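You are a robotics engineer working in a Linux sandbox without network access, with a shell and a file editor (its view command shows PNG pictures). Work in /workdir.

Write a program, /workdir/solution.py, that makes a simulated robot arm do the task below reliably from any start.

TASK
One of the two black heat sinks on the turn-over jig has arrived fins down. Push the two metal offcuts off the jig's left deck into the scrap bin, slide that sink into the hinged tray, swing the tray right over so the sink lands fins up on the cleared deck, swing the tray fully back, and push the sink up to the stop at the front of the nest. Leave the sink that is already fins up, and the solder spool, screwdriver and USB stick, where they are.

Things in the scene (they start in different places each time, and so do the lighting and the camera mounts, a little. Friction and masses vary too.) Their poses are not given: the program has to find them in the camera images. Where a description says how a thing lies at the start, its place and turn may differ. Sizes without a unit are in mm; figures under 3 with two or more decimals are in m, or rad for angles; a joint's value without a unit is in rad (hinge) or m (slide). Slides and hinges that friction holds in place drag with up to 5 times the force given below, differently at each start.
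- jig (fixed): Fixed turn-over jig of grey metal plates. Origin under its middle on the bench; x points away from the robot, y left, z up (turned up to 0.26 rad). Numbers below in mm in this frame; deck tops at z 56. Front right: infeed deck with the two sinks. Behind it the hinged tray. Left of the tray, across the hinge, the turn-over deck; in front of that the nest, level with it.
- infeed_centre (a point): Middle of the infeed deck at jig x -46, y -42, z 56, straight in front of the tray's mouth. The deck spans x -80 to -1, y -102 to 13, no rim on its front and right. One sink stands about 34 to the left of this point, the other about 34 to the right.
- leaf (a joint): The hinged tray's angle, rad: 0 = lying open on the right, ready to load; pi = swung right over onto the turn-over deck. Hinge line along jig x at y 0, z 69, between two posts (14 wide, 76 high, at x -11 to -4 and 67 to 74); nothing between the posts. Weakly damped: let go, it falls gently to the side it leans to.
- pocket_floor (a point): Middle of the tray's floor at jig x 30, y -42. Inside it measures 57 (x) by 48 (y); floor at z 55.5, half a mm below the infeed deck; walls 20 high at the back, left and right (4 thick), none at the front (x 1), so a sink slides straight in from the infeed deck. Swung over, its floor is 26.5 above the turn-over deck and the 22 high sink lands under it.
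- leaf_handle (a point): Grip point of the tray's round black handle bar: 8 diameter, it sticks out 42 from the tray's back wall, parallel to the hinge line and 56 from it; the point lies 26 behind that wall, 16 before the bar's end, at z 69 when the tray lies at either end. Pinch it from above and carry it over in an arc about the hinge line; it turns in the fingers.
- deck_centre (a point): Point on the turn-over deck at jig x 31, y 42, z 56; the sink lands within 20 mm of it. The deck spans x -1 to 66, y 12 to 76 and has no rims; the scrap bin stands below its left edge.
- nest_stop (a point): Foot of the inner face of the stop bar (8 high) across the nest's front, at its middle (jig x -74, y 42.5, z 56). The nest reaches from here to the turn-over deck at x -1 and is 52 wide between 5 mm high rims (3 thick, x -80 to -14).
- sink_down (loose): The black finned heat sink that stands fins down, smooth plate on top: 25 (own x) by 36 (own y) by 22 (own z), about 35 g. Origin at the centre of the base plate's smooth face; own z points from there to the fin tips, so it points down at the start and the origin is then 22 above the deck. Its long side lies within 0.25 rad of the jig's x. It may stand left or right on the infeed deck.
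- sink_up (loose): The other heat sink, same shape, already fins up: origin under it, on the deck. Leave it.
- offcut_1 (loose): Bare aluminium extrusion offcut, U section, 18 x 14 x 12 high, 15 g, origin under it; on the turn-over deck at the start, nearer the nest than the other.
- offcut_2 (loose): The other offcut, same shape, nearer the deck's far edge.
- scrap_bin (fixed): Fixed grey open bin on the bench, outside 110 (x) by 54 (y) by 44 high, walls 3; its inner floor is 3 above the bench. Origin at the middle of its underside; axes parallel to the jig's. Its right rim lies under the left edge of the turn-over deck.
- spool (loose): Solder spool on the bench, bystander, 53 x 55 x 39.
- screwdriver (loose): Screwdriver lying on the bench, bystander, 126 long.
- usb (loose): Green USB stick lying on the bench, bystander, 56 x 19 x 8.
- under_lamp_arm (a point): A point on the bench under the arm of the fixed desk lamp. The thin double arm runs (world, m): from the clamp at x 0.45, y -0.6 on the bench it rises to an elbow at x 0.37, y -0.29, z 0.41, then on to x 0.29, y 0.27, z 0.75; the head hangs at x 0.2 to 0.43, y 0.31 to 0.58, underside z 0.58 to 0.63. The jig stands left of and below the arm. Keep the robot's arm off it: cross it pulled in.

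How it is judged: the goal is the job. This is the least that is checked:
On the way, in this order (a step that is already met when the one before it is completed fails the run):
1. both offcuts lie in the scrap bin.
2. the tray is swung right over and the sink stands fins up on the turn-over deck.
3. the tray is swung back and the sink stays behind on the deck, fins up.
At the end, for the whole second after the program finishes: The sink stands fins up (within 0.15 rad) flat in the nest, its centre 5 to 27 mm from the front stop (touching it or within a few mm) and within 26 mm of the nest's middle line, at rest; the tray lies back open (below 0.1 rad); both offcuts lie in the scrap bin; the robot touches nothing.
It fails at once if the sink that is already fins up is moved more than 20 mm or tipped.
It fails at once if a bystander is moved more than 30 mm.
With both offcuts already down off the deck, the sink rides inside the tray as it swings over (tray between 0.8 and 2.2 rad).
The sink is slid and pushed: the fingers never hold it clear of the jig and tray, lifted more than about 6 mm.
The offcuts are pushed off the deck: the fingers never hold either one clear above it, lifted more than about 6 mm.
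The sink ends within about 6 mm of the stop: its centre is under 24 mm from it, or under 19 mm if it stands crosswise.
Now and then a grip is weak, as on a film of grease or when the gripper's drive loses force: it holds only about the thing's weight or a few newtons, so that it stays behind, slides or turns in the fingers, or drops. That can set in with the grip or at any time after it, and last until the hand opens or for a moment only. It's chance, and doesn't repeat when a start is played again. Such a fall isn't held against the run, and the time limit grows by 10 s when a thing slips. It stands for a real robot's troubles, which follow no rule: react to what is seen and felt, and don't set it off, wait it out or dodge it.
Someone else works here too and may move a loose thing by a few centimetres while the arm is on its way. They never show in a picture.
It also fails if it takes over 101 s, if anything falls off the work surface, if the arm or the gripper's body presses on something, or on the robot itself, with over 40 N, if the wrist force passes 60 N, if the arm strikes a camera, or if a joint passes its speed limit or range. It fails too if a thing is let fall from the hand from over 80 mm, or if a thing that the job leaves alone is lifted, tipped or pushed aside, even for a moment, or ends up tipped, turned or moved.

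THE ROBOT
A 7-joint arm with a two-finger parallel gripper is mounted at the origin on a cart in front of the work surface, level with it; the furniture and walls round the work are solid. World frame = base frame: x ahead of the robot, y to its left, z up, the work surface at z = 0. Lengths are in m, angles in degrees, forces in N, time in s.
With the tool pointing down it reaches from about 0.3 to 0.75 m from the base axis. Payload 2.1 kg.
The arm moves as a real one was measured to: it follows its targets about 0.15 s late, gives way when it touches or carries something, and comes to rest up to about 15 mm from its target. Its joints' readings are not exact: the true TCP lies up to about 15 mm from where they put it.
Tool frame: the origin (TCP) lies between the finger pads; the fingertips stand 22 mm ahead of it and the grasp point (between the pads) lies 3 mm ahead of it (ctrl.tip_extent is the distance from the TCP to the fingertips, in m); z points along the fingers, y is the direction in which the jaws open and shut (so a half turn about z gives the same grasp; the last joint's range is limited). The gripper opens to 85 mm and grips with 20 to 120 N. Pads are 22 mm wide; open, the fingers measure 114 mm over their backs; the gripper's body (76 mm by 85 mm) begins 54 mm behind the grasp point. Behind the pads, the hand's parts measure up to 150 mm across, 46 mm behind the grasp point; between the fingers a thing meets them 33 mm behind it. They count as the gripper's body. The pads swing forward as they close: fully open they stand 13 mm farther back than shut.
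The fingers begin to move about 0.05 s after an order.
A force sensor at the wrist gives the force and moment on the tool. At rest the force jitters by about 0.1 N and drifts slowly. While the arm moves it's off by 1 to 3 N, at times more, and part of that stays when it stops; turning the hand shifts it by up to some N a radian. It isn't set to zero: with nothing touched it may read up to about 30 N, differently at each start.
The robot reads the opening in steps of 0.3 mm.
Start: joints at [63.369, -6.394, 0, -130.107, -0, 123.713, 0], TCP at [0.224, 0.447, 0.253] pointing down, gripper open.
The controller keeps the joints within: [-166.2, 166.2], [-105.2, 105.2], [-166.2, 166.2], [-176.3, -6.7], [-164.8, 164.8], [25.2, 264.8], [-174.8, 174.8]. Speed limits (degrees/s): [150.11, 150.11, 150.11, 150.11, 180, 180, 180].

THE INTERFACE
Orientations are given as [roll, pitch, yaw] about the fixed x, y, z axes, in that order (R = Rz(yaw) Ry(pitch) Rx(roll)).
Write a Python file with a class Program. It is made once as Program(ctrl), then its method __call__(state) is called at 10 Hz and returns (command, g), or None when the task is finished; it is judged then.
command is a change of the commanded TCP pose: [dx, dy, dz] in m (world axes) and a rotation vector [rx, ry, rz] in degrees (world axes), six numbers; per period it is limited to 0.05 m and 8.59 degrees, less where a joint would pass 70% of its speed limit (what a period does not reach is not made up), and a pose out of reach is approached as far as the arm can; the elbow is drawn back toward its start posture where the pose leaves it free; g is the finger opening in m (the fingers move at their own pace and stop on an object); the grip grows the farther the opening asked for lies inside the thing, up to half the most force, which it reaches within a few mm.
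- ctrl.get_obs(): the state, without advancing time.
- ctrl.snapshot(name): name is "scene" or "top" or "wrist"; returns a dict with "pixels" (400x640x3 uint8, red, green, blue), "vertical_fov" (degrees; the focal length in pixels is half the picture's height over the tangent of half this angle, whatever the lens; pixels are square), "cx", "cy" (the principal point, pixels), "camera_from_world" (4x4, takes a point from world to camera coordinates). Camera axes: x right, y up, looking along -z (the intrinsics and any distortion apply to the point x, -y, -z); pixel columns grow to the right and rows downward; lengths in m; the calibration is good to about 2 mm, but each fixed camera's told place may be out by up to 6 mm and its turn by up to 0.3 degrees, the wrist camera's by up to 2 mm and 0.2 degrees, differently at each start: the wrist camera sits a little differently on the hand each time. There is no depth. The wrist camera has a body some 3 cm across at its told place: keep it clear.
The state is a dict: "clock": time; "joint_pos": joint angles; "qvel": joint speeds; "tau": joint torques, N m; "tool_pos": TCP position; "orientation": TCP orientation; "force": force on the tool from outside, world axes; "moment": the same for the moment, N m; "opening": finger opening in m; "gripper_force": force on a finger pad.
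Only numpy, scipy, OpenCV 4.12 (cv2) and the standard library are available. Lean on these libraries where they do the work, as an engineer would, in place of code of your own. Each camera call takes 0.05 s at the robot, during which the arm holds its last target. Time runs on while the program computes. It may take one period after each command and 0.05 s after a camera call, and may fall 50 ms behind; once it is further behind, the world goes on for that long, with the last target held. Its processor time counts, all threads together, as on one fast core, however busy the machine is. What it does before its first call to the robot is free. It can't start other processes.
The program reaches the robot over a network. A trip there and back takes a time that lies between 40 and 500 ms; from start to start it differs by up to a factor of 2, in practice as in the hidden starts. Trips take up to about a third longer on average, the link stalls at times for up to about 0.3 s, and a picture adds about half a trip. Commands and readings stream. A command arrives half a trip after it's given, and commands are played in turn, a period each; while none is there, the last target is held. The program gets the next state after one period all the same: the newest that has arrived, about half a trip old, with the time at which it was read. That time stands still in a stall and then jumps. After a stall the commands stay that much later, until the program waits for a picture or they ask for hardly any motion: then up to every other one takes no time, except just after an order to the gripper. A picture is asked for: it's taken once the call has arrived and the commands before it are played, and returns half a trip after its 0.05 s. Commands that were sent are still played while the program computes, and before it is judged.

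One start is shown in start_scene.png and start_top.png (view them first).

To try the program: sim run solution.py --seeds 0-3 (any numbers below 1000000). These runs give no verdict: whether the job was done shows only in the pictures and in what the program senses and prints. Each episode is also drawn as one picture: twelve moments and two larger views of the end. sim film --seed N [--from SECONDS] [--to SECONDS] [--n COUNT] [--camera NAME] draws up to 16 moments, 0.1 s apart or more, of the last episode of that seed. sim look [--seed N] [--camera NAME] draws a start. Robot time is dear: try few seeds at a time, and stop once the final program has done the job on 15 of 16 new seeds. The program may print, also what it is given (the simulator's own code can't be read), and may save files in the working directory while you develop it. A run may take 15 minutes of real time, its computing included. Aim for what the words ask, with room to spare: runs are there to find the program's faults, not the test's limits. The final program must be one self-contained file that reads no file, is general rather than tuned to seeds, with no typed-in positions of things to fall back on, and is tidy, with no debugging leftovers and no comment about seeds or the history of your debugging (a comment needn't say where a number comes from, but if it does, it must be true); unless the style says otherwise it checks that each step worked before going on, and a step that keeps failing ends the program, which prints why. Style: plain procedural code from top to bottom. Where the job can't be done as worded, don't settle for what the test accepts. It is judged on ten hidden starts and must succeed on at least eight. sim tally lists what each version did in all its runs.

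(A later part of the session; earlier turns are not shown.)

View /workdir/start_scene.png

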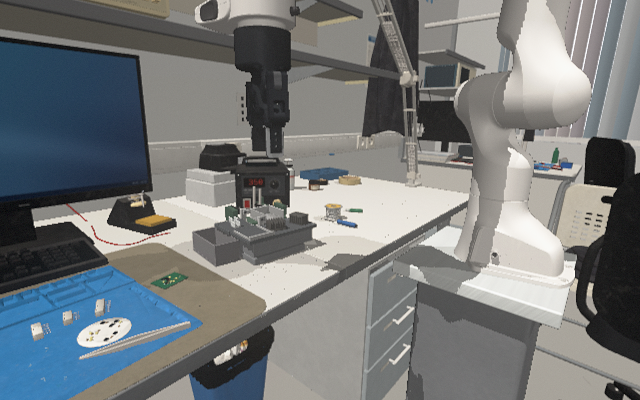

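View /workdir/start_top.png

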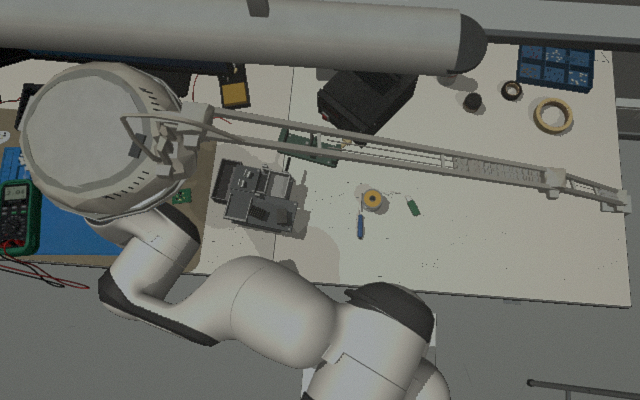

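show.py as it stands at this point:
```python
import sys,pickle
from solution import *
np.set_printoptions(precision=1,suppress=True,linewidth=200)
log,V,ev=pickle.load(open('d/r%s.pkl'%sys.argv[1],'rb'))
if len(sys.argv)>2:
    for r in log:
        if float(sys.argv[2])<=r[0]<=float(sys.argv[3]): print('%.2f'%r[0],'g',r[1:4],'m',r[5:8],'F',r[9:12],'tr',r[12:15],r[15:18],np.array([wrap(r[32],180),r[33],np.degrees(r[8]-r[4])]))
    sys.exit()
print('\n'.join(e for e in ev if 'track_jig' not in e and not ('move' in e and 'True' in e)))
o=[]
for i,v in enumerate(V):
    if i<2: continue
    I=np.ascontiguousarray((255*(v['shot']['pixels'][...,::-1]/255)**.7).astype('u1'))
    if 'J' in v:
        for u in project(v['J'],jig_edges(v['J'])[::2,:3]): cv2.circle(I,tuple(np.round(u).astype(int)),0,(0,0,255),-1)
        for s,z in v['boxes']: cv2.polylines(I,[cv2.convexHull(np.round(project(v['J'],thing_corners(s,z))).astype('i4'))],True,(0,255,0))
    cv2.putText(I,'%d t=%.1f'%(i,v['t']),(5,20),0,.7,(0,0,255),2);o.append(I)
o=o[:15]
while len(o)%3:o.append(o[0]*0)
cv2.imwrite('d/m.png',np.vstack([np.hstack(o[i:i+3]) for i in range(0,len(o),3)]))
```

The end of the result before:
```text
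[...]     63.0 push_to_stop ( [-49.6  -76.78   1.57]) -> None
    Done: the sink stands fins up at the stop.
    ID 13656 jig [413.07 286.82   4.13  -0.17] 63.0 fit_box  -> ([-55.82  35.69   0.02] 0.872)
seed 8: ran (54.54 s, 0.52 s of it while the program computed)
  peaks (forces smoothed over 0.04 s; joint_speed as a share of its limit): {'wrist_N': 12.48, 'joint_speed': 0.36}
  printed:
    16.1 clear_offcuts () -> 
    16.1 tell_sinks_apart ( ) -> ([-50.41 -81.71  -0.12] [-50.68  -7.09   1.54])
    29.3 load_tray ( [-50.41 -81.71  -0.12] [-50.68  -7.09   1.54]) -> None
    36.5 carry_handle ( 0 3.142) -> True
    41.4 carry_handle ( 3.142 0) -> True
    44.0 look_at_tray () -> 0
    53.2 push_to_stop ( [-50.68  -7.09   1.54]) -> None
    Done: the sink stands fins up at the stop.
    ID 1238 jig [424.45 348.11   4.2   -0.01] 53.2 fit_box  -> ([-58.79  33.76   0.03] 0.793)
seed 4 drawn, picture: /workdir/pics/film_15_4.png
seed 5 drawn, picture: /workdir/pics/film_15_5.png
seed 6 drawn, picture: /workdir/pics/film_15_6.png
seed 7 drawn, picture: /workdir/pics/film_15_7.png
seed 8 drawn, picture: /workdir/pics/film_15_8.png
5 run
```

```bash
cd /workdir; python3 show.py 1238 >/dev/null; cp d/m.png d/b.png; python3 show.py 10643 | sed -n '28,70p'; python3 show.py 10643 19 36 | awk 'NR%2==0' | tr -s ' ' | cut -d'[' -f1-6;  python3 show.py 1238 49 53 | awk 'NR%2==0' | tr -s ' '
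```

View /workdir/d/m.png

```text
15.8 fit_edges  -> ([417.36 303.95   2.49  -0.18] 138)
15.8 fit_box  -> ([-45.05 -78.65  -0.24] 0.753)
15.8 fit_box  -> ([-49.48 -11.19   1.52] 0.790)
15.8 fit_box  -> ([69. 12.  0.] -0.000)
15.8 clear_offcuts () -> 
15.8 fit_box  -> ([-45.05 -78.65  -0.24] 0.753)
15.8 fit_box  -> ([-49.48 -11.19   1.52] 0.790)
15.8 ribbing ( [-45.05 -78.65  -0.24]) -> 0.005
15.8 ribbing ( [-49.48 -11.19   1.52]) -> 0.114
15.8 ribbing ( [-49.48 -11.19   1.52]) -> 0.114
15.8 ribbing ( [-45.05 -78.65  -0.24]) -> 0.005
15.8 tell_sinks_apart ( ) -> ([-45.05 -78.65  -0.24] [-49.48 -11.19   1.52])
VIEW 6
17.8 fit_edges  -> ([415.46 305.55   2.91  -0.18] 63)
17.8 fit_box  -> ([-44.71 -75.43  -0.21] 0.632)
17.8 plan_pinch ([-44.71 -75.43  -0.21] [-49.48 -11.19   1.52] 45.000) -> ([-44.71 -75.43  -0.21] 4.500)
19.9 descend ( -44.709 -75.429 90.200 1.364 1.200) -> True
20.4 pinch ( 36.000) -> True
20.4 plan_slide ([-44.71 -75.43  -0.21] [-49.48 -11.19   1.52]) -> ([-32.71 -49.5    0.  ] [-20.  -49.5   0. ] [ 10.  -49.5   0. ] (24.000 -36.000 0.000))
21.7 slide ( ([-32.71 -49.5    0.  ]) 1.571) -> True
VIEW 7
21.9 fit_edges  -> ([414.87 307.37   0.48  -0.17] 80)
21.9 fit_box  -> ([-31.94 -58.33  -0.05] 0.678)
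VIEW 8
23.5 fit_edges  -> ([415.29 306.74   0.03  -0.17] 86)
23.5 fit_box  -> ([-31.95 -58.24  -0.03] 0.726)
23.5 plan_pinch ([-31.95 -58.24  -0.03] [-49.48 -11.19   1.52] 45.000) -> ([-33.95 -58.18  -0.03] 2.500)
25.9 descend ( -33.946 -58.179 90.200 1.541 1.200) -> True
26.4 pinch ( 36.000) -> True
26.4 plan_slide ([-33.95 -58.18  -0.03] [-49.48 -11.19   1.52]) -> ([-33.95 -49.5    0.  ] [-20.  -49.5   0. ] [ 10.  -49.5   0. ] (24.000 -36.000 0.000))
27.2 slide ( ([-33.95 -49.5    0.  ]) 1.571) -> True
VIEW 9
27.4 fit_edges  -> ([414.77 307.5    0.35  -0.17] 84)
27.4 fit_box  -> ([-34.93 -45.88   0.14] 0.533)
VIEW 10
29.5 fit_edges  -> ([415.24 306.72  -0.07  -0.17] 84)
29.5 fit_box  -> ([-33.44 -48.03  -0.03] 0.656)
29.5 plan_pinch ([-33.44 -48.03  -0.03] [-49.48 -11.19   1.52] 45.000) -> ([-33.44 -48.03  -0.03] 4.500)
31.7 descend ( -33.439 -48.033 90.200 1.537 1.200) -> True
32.2 pinch ( 36.000) -> True
32.2 plan_slide ([-33.44 -48.03  -0.03] [-49.48 -11.19   1.52]) -> ([-33.44 -49.5    0.  ] [-20.  -49.5   0. ] [ 10.  -49.5   0. ] (24.000 -36.000 0.000))
32.6 slide ( ([-33.44 -49.5    0.  ]) 1.571) -> True
VIEW 11
19.20 g [-44.7 -75.4 97.3] m [-44.6 -75.7 108.4] F [ 0. -0. 0.1] tr [0.3 0.4 1.5] [45. 45.1 0. ] 
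19.40 g [-44.7 -75.4 91.4] m [-44.6 -75.7 105.3] F [-0. -0.1 0.6] tr [0.3 0.4 1.5] [45. 45.1 0. ] 
19.61 g [-44.7 -75.4 90.2] m [-44.9 -76.1 96.8] F [ 0.1 0.3 -0.3] tr [0.4 0.5 1.5] [45. 45.1 0. ] 
19.80 g [-44.7 -75.4 90.2] m [-44.7 -75.9 91.1] F [ 0.5 0.4 -0.1] tr [0.4 0.6 1.5] [45. 45.1 0. ] 
20.00 g [-44.7 -75.4 90.2] m [-44.7 -75.8 90.1] F [ 0.1 -0.1 -0. ] tr [0.4 0.6 1.5] [35. 45.1 0. ] 
20.21 g [-44.7 -75.4 90.2] m [-44.6 -75.8 90.2] F [-2.1 -1.5 4.6] tr [0.4 0.6 1.5] [33. 35.6 14.4] 
20.39 g [-44.3 -74.5 90.2] m [-44.4 -75.5 90.5] F [-0. -0.1 -0.1] tr [0.4 0.6 1.4] [33. 33.9 50.3] 
20.60 g [-42. -69.7 90.1] m [-44.4 -75.6 90.5] F [ 0.1 -0.1 -0.6] tr [0.3 0.7 1.1] [33. 35.9 5.3] 
20.80 g [-39.4 -63.9 90. ] m [-44. -74.2 90.8] F [-0.6 -0.7 -0.8] tr [0.3 0.7 0.7] [33. 35.9 3.3] 
20.99 g [-36.7 -58.1 89.9] m [-42. -68.6 91. ] F [-0.1 -0.9 0.2] tr [0.3 0.6 0.5] [33. 35.9 3.3] 
21.20 g [-34. -52.4 89.8] m [-39.1 -62.1 90.2] F [ 0.2 -0.7 0.8] tr [0.4 0.6 0.4] [33. 35.9 3. ] 
21.41 g [-32.7 -49.5 89.7] m [-36.2 -56.2 89.9] F [ 0.1 0. -0. ] tr [0.5 0.6 0.2] [33. 33.9 42.5] 
21.61 g [-32.7 -49.5 89.7] m [-33.4 -50.6 90. ] F [-0.5 -0.5 -0. ] tr [ 0.5 0.5 -0.1] [33. 33.9 44.6] 
22.01 g [-32.1 -51. 92.1] m [-31.8 -50.6 92.4] F [-1.3 -1.7 2.8] tr [ 0.5 0.5 -0.1] [42. 33.9 44.9] 
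22.20 g [-32.1 -51. 94.6] m [-31.9 -50.7 91.5] F [ 0.2 -0.1 -0.3] tr [ 0.5 0.5 -0. ] [42. 42. 0.] 
22.41 g [-32.1 -51. 107.1] m [-31.8 -50.6 90.9] F [ 0. -0.2 -0. ] tr [0.4 0.4 0.2] [42. 42. 0.] 
22.61 g [-32.1 -51. 119.5] m [-30.3 -49.1 93.2] F [-0.3 -0.2 -0.7] tr [0.2 0.3 0.3] [42. 42. 0.] 
22.81 g [-32.1 -51. 122. ] m [-28.6 -47.6 105.9] F [ 0.3 0.2 -0.5] tr [-0.2 0. 0.3] [45. 42. 0.] 
23.01 g [-32.1 -51. 122. ] m [-28.9 -48.2 119.7] F [ 0.3 0.2 -0.3] tr [-0.7 -0.3 0.3] [45. 44.7 0. ] 
23.22 g [-32.1 -51. 122. ] m [-29.9 -49.2 121.1] F [-0.5 -0.2 -0.1] tr [-1.2 -0.7 0.2] [45. 45.1 0. ] 
23.63 g [-33.3 -54.3 115.2] m [-32. -50.1 120.1] F [-0.2 -0.2 -0.1] tr [-1.4 -0.8 0.3] [45. 45.1 0. ] 
23.83 g [-33.9 -58.2 108. ] m [-32.9 -51. 119.3] F [ 0.4 0.2 -0.4] tr [-1.5 -1. 0.4] [45. 45.1 0. ] 
24.02 g [-33.9 -58.2 108. ] m [-35.3 -56.2 113.5] F [-0.5 -0.6 0.5] tr [-1.2 -1. 0.4] [45. 45.1 0. ] 
24.24 g [-33.9 -58.2 108. ] m [-35.7 -60.3 106.8] F [-0.2 0. -0.3] tr [-0.8 -0.7 0.4] [45. 45.1 0. ] 
24.43 g [-33.9 -58.2 108. ] m [-35.7 -60.3 106.7] F [ 0. -0. -0.2] tr [-0.4 -0.3 0.7] [45. 45.1 0. ] 
24.63 g [-33.9 -58.2 108. ] m [-34.9 -59.6 107.4] F [ 0.1 -0.2 -0.5] tr [-0.1 -0.1 0.8] [45. 45.1 0. ] 
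24.84 g [-33.9 -58.2 108. ] m [-34.5 -59.1 107.8] F [ 0.1 -0.4 -0.3] tr [0.1 0.1 0.9] [45. 45.1 0. ] 
25.04 g [-33.9 -58.2 104.4] m [-34.2 -58.9 107.9] F [-0.3 -0. -0.1] tr [0.2 0.3 0.9] [45. 45.1 0. ] 
25.24 g [-33.9 -58.2 97.3] m [-34.2 -58.9 107.6] F [-0.1 -0.1 0. ] tr [0.2 0.4 0.9] [45. 45.1 0. ] 
25.43 g [-33.9 -58.2 91.4] m [-34.5 -59.1 104.6] F [-0. 0.1 0.4] tr [0.4 0.5 0.9] [45. 45.1 0. ] 
25.62 g [-33.9 -58.2 90.2] m [-34.2 -58.7 97.3] F [-0.3 -0. 0.3] tr [0.4 0.6 0.9] [45. 45.1 0. ] 
25.83 g [-33.9 -58.2 90.2] m [-34.1 -58.5 90.5] F [-0.4 -0. -0.2] tr [0.5 0.7 0.9] [45. 45.1 0. ] 
26.02 g [-33.9 -58.2 90.2] m [-34. -58.5 89.6] F [-0.6 0.1 0.7] tr [0.5 0.7 0.9] [35. 45.1 0.3] 
26.22 g [-33.9 -58.2 90.2] m [-34. -58.5 89.6] F [0.3 0.5 0.4] tr [0.5 0.7 0.9] [33. 37.6 0. ] 
26.43 g [-33.9 -57.2 90.1] m [-33.8 -58.2 90. ] F [0.1 0.1 0.1] tr [0.5 0.7 0.8] [33. 34.2 53.4] 
26.63 g [-33.9 -52.4 89.9] m [-33.8 -58.2 90. ] F [0.1 0.1 0.2] tr [0.4 0.7 0.6] [33. 34.2 53.4] 
26.82 g [-33.9 -49.5 89.7] m [-34. -57.2 90.1] F [-0.4 -0.6 -0.2] tr [0.4 0.7 0.3] [33. 34.2 53.4] 
27.03 g [-33.9 -49.5 89.7] m [-34.5 -51.6 90. ] F [-0. -0.9 0.9] tr [0.5 0.7 0.3] [33. 34.2 53.5] 
27.22 g [-33.3 -50.2 89.4] m [-33.4 -50.4 89.7] F [-1. -1.1 1.7] tr [0.5 0.7 0.4] [42. 34.2 53.5] 
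27.45 g [-33.3 -50.2 89.4] m [-33.4 -50.4 89.7] F [-1.1 -0.9 1.8] tr [0.5 0.7 0.4] [42. 34.2 53.4] 
27.82 g [-33.3 -50.2 92.1] m [-33.3 -50.3 89.6] F [-0.4 -0.2 -0.2] tr [0.5 0.7 0.4] [42. 41.7 0. ] 
28.02 g [-33.3 -50.2 105.7] m [-33.1 -50.1 89.1] F [-0.2 -0.2 0.2] tr [0.5 0.7 0.4] [42. 42. 0.] 
28.23 g [-33.3 -50.2 119.3] m [-32.9 -49.9 89.1] F [-0.2 -0.2 -0.1] tr [0.5 0.7 0.5] [42. 42. 0.] 
28.43 g [-33.3 -50.2 122. ] m [-30.9 -47.9 93.1] F [ 0.4 -0.3 -0.7] tr [0.3 0.6 0.5] [45. 42. 0.] 
28.62 g [-33.3 -50.2 122. ] m [-29.3 -46.4 107.9] F [-0.5 -0.4 -0.4] tr [-0.2 0.2 0.5] [45. 42. 0.] 
28.82 g [-33.3 -50.2 122. ] m [-29.8 -47.1 121.2] F [-0.4 -0.3 0.5] tr [-0.8 -0.3 0.5] [45. 45.1 0. ] 
29.02 g [-33.3 -50.2 122. ] m [-30.5 -47.8 121.8] F [-0.2 0.2 -0.2] tr [-1.4 -0.7 0.5] [45. 45.1 0. ] 
29.57 g [-33.7 -48.7 115.2] m [-33.6 -49.5 120.3] F [-0. 0.1 -0.1] tr [-1.5 -0.7 0.4] [45. 45.1 0. ] 
29.77 g [-33.4 -48. 108. ] m [-34. -49.9 120. ] F [-0.6 0. -0.2] tr [-1.5 -0.6 0.5] [45. 45.1 0. ] 
29.98 g [-33.4 -48. 108. ] m [-35.1 -51. 114.2] F [0.2 0.1 0.1] tr [-1.2 -0.2 0.5] [45. 45.1 0. ] 
30.17 g [-33.4 -48. 108. ] m [-35.2 -51. 106.8] F [ 0.2 -0.2 -0.5] tr [-0.8 0.2 0.6] [45. 45.1 0. ] 
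30.37 g [-33.4 -48. 108. ] m [-34.6 -50.2 106.9] F [-0.4 0.6 0.2] tr [-0.4 0.7 1. ] [45. 45.1 0. ] 
30.57 g [-33.4 -48. 108. ] m [-33.6 -48.8 108. ] F [0. 0.3 0.1] tr [-0.3 0.9 1. ] [45. 45.1 0. ] 
30.77 g [-33.4 -48. 104.4] m [-33.5 -48.4 108. ] F [-0. 0. -0.1] tr [-0.2 1. 1. ] [45. 45.1 0. ] 
30.98 g [-33.4 -48. 97.3] m [-33.5 -48.4 107.6] F [ 0. -0.1 -0.1] tr [-0.2 1. 1. ] [45. 45.1 0. ] 
31.17 g [-33.4 -48. 91.4] m [-33.8 -48.6 104.5] F [-0.1 -0.3 0.6] tr [-0.1 1.1 1. ] [45. 45.1 0. ] 
31.37 g [-33.4 -48. 90.2] m [-33.8 -48.4 96.6] F [ 0.6 -0.7 -0. ] tr [-0. 1.2 1. ] [45. 45.1 0. ] 
31.57 g [-33.4 -48. 90.2] m [-33.8 -48.2 90.4] F [-0.3 -0.5 -0.3] tr [0. 1.2 1. ] [45. 45.1 0. ] 
31.77 g [-33.4 -48. 90.2] m [-33.8 -48.1 89.5] F [-0.2 -0.3 -0. ] tr [0. 1.2 1. ] [35. 45.1 0. ] 
31.97 g [-33.4 -48. 90.2] m [-33.8 -48.1 89.5] F [-1.8 -1.2 6.7] tr [0. 1.2 1. ] [33. 35.6 13. ] 
32.17 g [-33.4 -48.4 90.1] m [-33.7 -47.8 90. ] F [-0.2 -0.5 -0. ] tr [0.1 1.2 0.9] [33. 34.2 53.9] 
32.37 g [-33.4 -49.5 89.7] m [-33.7 -47.8 90. ] F [-0. -0.4 -0. ] tr [0.1 1.1 0.6] [33. 34.2 54. ] 
32.58 g [-31.6 -50.2 89.5] m [-32.9 -48.5 89.9] F [-0.3 0.1 -0.1] tr [0.1 1.1 0.4] [33. 34.2 53.9] 
32.94 g [-26.3 -49.9 89.3] m [-32.9 -48.5 89.9] F [-0.2 0.2 -0.2] tr [0.2 1. 0.1] [33. 34.2 54. ] 
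33.15 g [-21.1 -49.6 89.1] m [-32.5 -48.5 89.9] F [-1.1 -0.1 0.4] tr [ 0.2 0.8 -0.1] [33. 34.2 54. ] 
33.35 g [-18.9 -49.5 89.1] m [-27.4 -48.5 89.9] F [-2.5 -0.4 1.7] tr [0.1 0.5 0. ] [33. 34.2 54.1] 
33.56 g [-13.3 -49.5 89.1] m [-23.6 -47.9 89.9] F [-2.7 -0.7 2.7] tr [0.1 0.2 0.3] [33. 34.2 54.2] 
33.75 g [ -6.7 -49.5 89.1] m [-20.9 -47.9 89.9] F [-1.7 -0.5 1.4] tr [ 0.1 -0.1 0.4] [33. 34.2 54.1] 
33.94 g [ 0. -49.5 89.1] m [-13.8 -48.6 90. ] F [-1.5 -0.6 1.7] tr [ 0. -0.3 0.5] [33. 34.2 54.1] 
34.16 g [ 6.7 -49.5 89.1] m [ -6.5 -48.9 90. ] F [-1.6 0. 2.3] tr [ 0. -0.3 0.6] [33. 34.2 54.1] 
34.36 g [ 10. -49.5 89.1] m [ -3. -48.7 90.1] F [-2.1 -0.3 1.1] tr [-0. -0.4 0.7] [33. 34.2 54.1] 
34.55 g [ 12.3 -47.2 89.1] m [ 4. -49.1 90.1] F [-1.6 0.1 1.8] tr [-0. -0.5 0.7] [33. 34.2 54.1] 
34.75 g [ 17. -42.8 89.1] m [ 7.9 -49. 90.1] F [-1.9 -0.7 2.2] tr [-0. -0.6 0.9] [33. 34.2 54.1] 
34.93 g [ 21.7 -38.2 89.1] m [ 9.2 -48. 90.1] F [-1.2 -1.2 0.8] tr [-0.1 -0.8 0.8] [33. 34.2 54.1] 
35.16 g [ 24. -36. 89.1] m [ 14.7 -43.2 90.2] F [-0.8 -0.7 0.5] tr [ 0. -1. 0.7] [33. 34.2 54.1] 
35.35 g [ 24. -36. 89.1] m [ 19.8 -38.7 89.7] F [-1.7 -0.9 3. ] tr [ 0.2 -1.2 0.7] [33. 34.2 54.3] 
35.55 g [ 24. -36. 89.1] m [ 22.5 -36.4 89.6] F [-2.9 -2.5 7.3] tr [ 0.3 -1.3 0.8] [33. 34.2 54.8] 
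35.76 g [ 24. -36. 89.1] m [ 22.6 -36.3 89.7] F [-1.1 -0.8 1.5] tr [ 0.3 -1.3 0.8] [42. 34.2 54.1] 
35.94 g [ 24. -36. 91.8] m [ 22.7 -36.3 89.6] F [-0.3 -0.2 -0. ] tr [ 0.4 -1.3 0.8] [42. 41.7 0. ] 
49.12 g [-23. 40.5 83.4] m [-3.6 40.8 81.8] F [ 0.1 0.4 -0.6] tr [-0.4 -1.3 2.6] [6. 6.1 0.1] [-0.3 0.2 0.5]
49.31 g [-23.9 40.5 83.4] m [-12.3 41.2 82. ] F [ 0. 0.7 -0.3] tr [-0.4 -1.6 2.8] [6. 6.1 0.1] [-0.3 0.2 0.4]
49.52 g [-25.6 40.5 83.4] m [-20.3 41.4 82.4] F [-0.4 0.2 -0.7] tr [-0.4 -1.8 3. ] [6. 6.1 0. ] [-0.3 0.1 0.4]
49.73 g [-27.4 40.5 83.4] m [-22.4 40.7 83.3] F [ 0. 0.6 -0.4] tr [-0.5 -1.9 3.1] [6. 6.1 0.1] [-0.3 0.1 0.4]
49.92 g [-29.1 40.5 83.4] m [-23. 40.2 83.4] F [ 0.1 0.5 -0.4] tr [-0.5 -1.9 3.1] [6. 6.1 0.1] [-0.2 0. 0.3]
50.01 g [-30.9 40.5 83.4] m [-23.4 39.9 83.4] F [ 0.2 0.4 -0.6] tr [-0.6 -1.8 3.1] [6. 6.1 0.1] [-0.2 0. 0.3]
50.33 g [-32.6 40.5 83.4] m [-26.2 39.4 83.4] F [-0.1 0.3 -0.2] tr [-0.7 -1.6 3.1] [6. 6.1 0.1] [-0.3 0.1 0.3]
50.52 g [-34.4 40.5 83.4] m [-28.1 39.5 83.4] F [ 0.2 0.3 -0.6] tr [-0.7 -1.4 3.1] [6. 6.1 0.1] [-0.3 0.1 0.3]
50.72 g [-36.1 40.5 83.4] m [-29.2 39.9 83.6] F [ 1. 0.2 -0.2] tr [-0.8 -1.2 3.1] [6. 6.1 0.7] [-0.2 -0. 0.3]
50.91 g [-37. 40.5 83.4] m [-29.4 39.9 84.1] F [ 1.9 -0.4 -0.1] tr [-1.2 -1.1 3. ] [6. 6.1 1.1] [-0.1 -0.1 0.3]
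51.12 g [-33.6 40.4 83.9] m [-29.7 40. 84.6] F [ 2.9 -0.7 0.1] tr [-1.8 -1. 2.8] [6. 6.1 1.7] [ 0. -0.2 0.3]
51.33 g [-26.9 40.1 84.9] m [-30. 40.1 85.1] F [ 4.1 -1. 0.5] tr [-1.8 -1. 2.7] [6. 6.1 2.2] [ 0.1 -0.3 0.3]
51.50 g [-23.5 40. 85.4] m [-30. 40.1 85.2] F [ 4. -1. 0.2] tr [-1.8 -0.9 2.5] [6. 6.1 2.1] [ 0.2 -0.4 0.3]
51.72 g [-23.5 40. 92.7] m [-29.4 40.1 85.6] F [ 0. 0.2 -0.7] tr [-1.8 -0.9 2.3] [6. 6.1 0.1] [ 0.2 -0.4 0.3]
51.91 g [-23.5 40. 107.4] m [-26.8 40.1 87. ] F [-0. 0.4 -0.1] tr [-1.8 -0.9 2. ] [6. 6.1 0. ] [ 0.2 -0.4 0.2]
52.12 g [-23.5 40. 119.6] m [-24.5 40.5 88.7] F [-0.2 0.4 -0.5] tr [-1.6 -1. 2. ] [6. 6.1 0. ] [ 0.1 -0.4 0.2]
52.32 g [-23.5 40. 122. ] m [-22.5 42.3 96.5] F [-0.3 0.5 -0.9] tr [-1.7 -1.1 2. ] [6. 6.1 0. ] [ 0.1 -0.4 0.2]
52.52 g [-23.5 40. 122. ] m [-21.8 42.6 113.6] F [0.1 0.3 0.2] tr [-1.9 -1.4 2. ] [6. 6.1 0. ] [ 0.1 -0.4 0.2]
52.71 g [-23.9 37.2 121.3] m [-24.3 37.6 120.8] F [-0.1 0.3 -0.4] tr [-2.1 -1.7 2. ] [6. 6.1 0. ] [ 0. -0.4 0.2]
```

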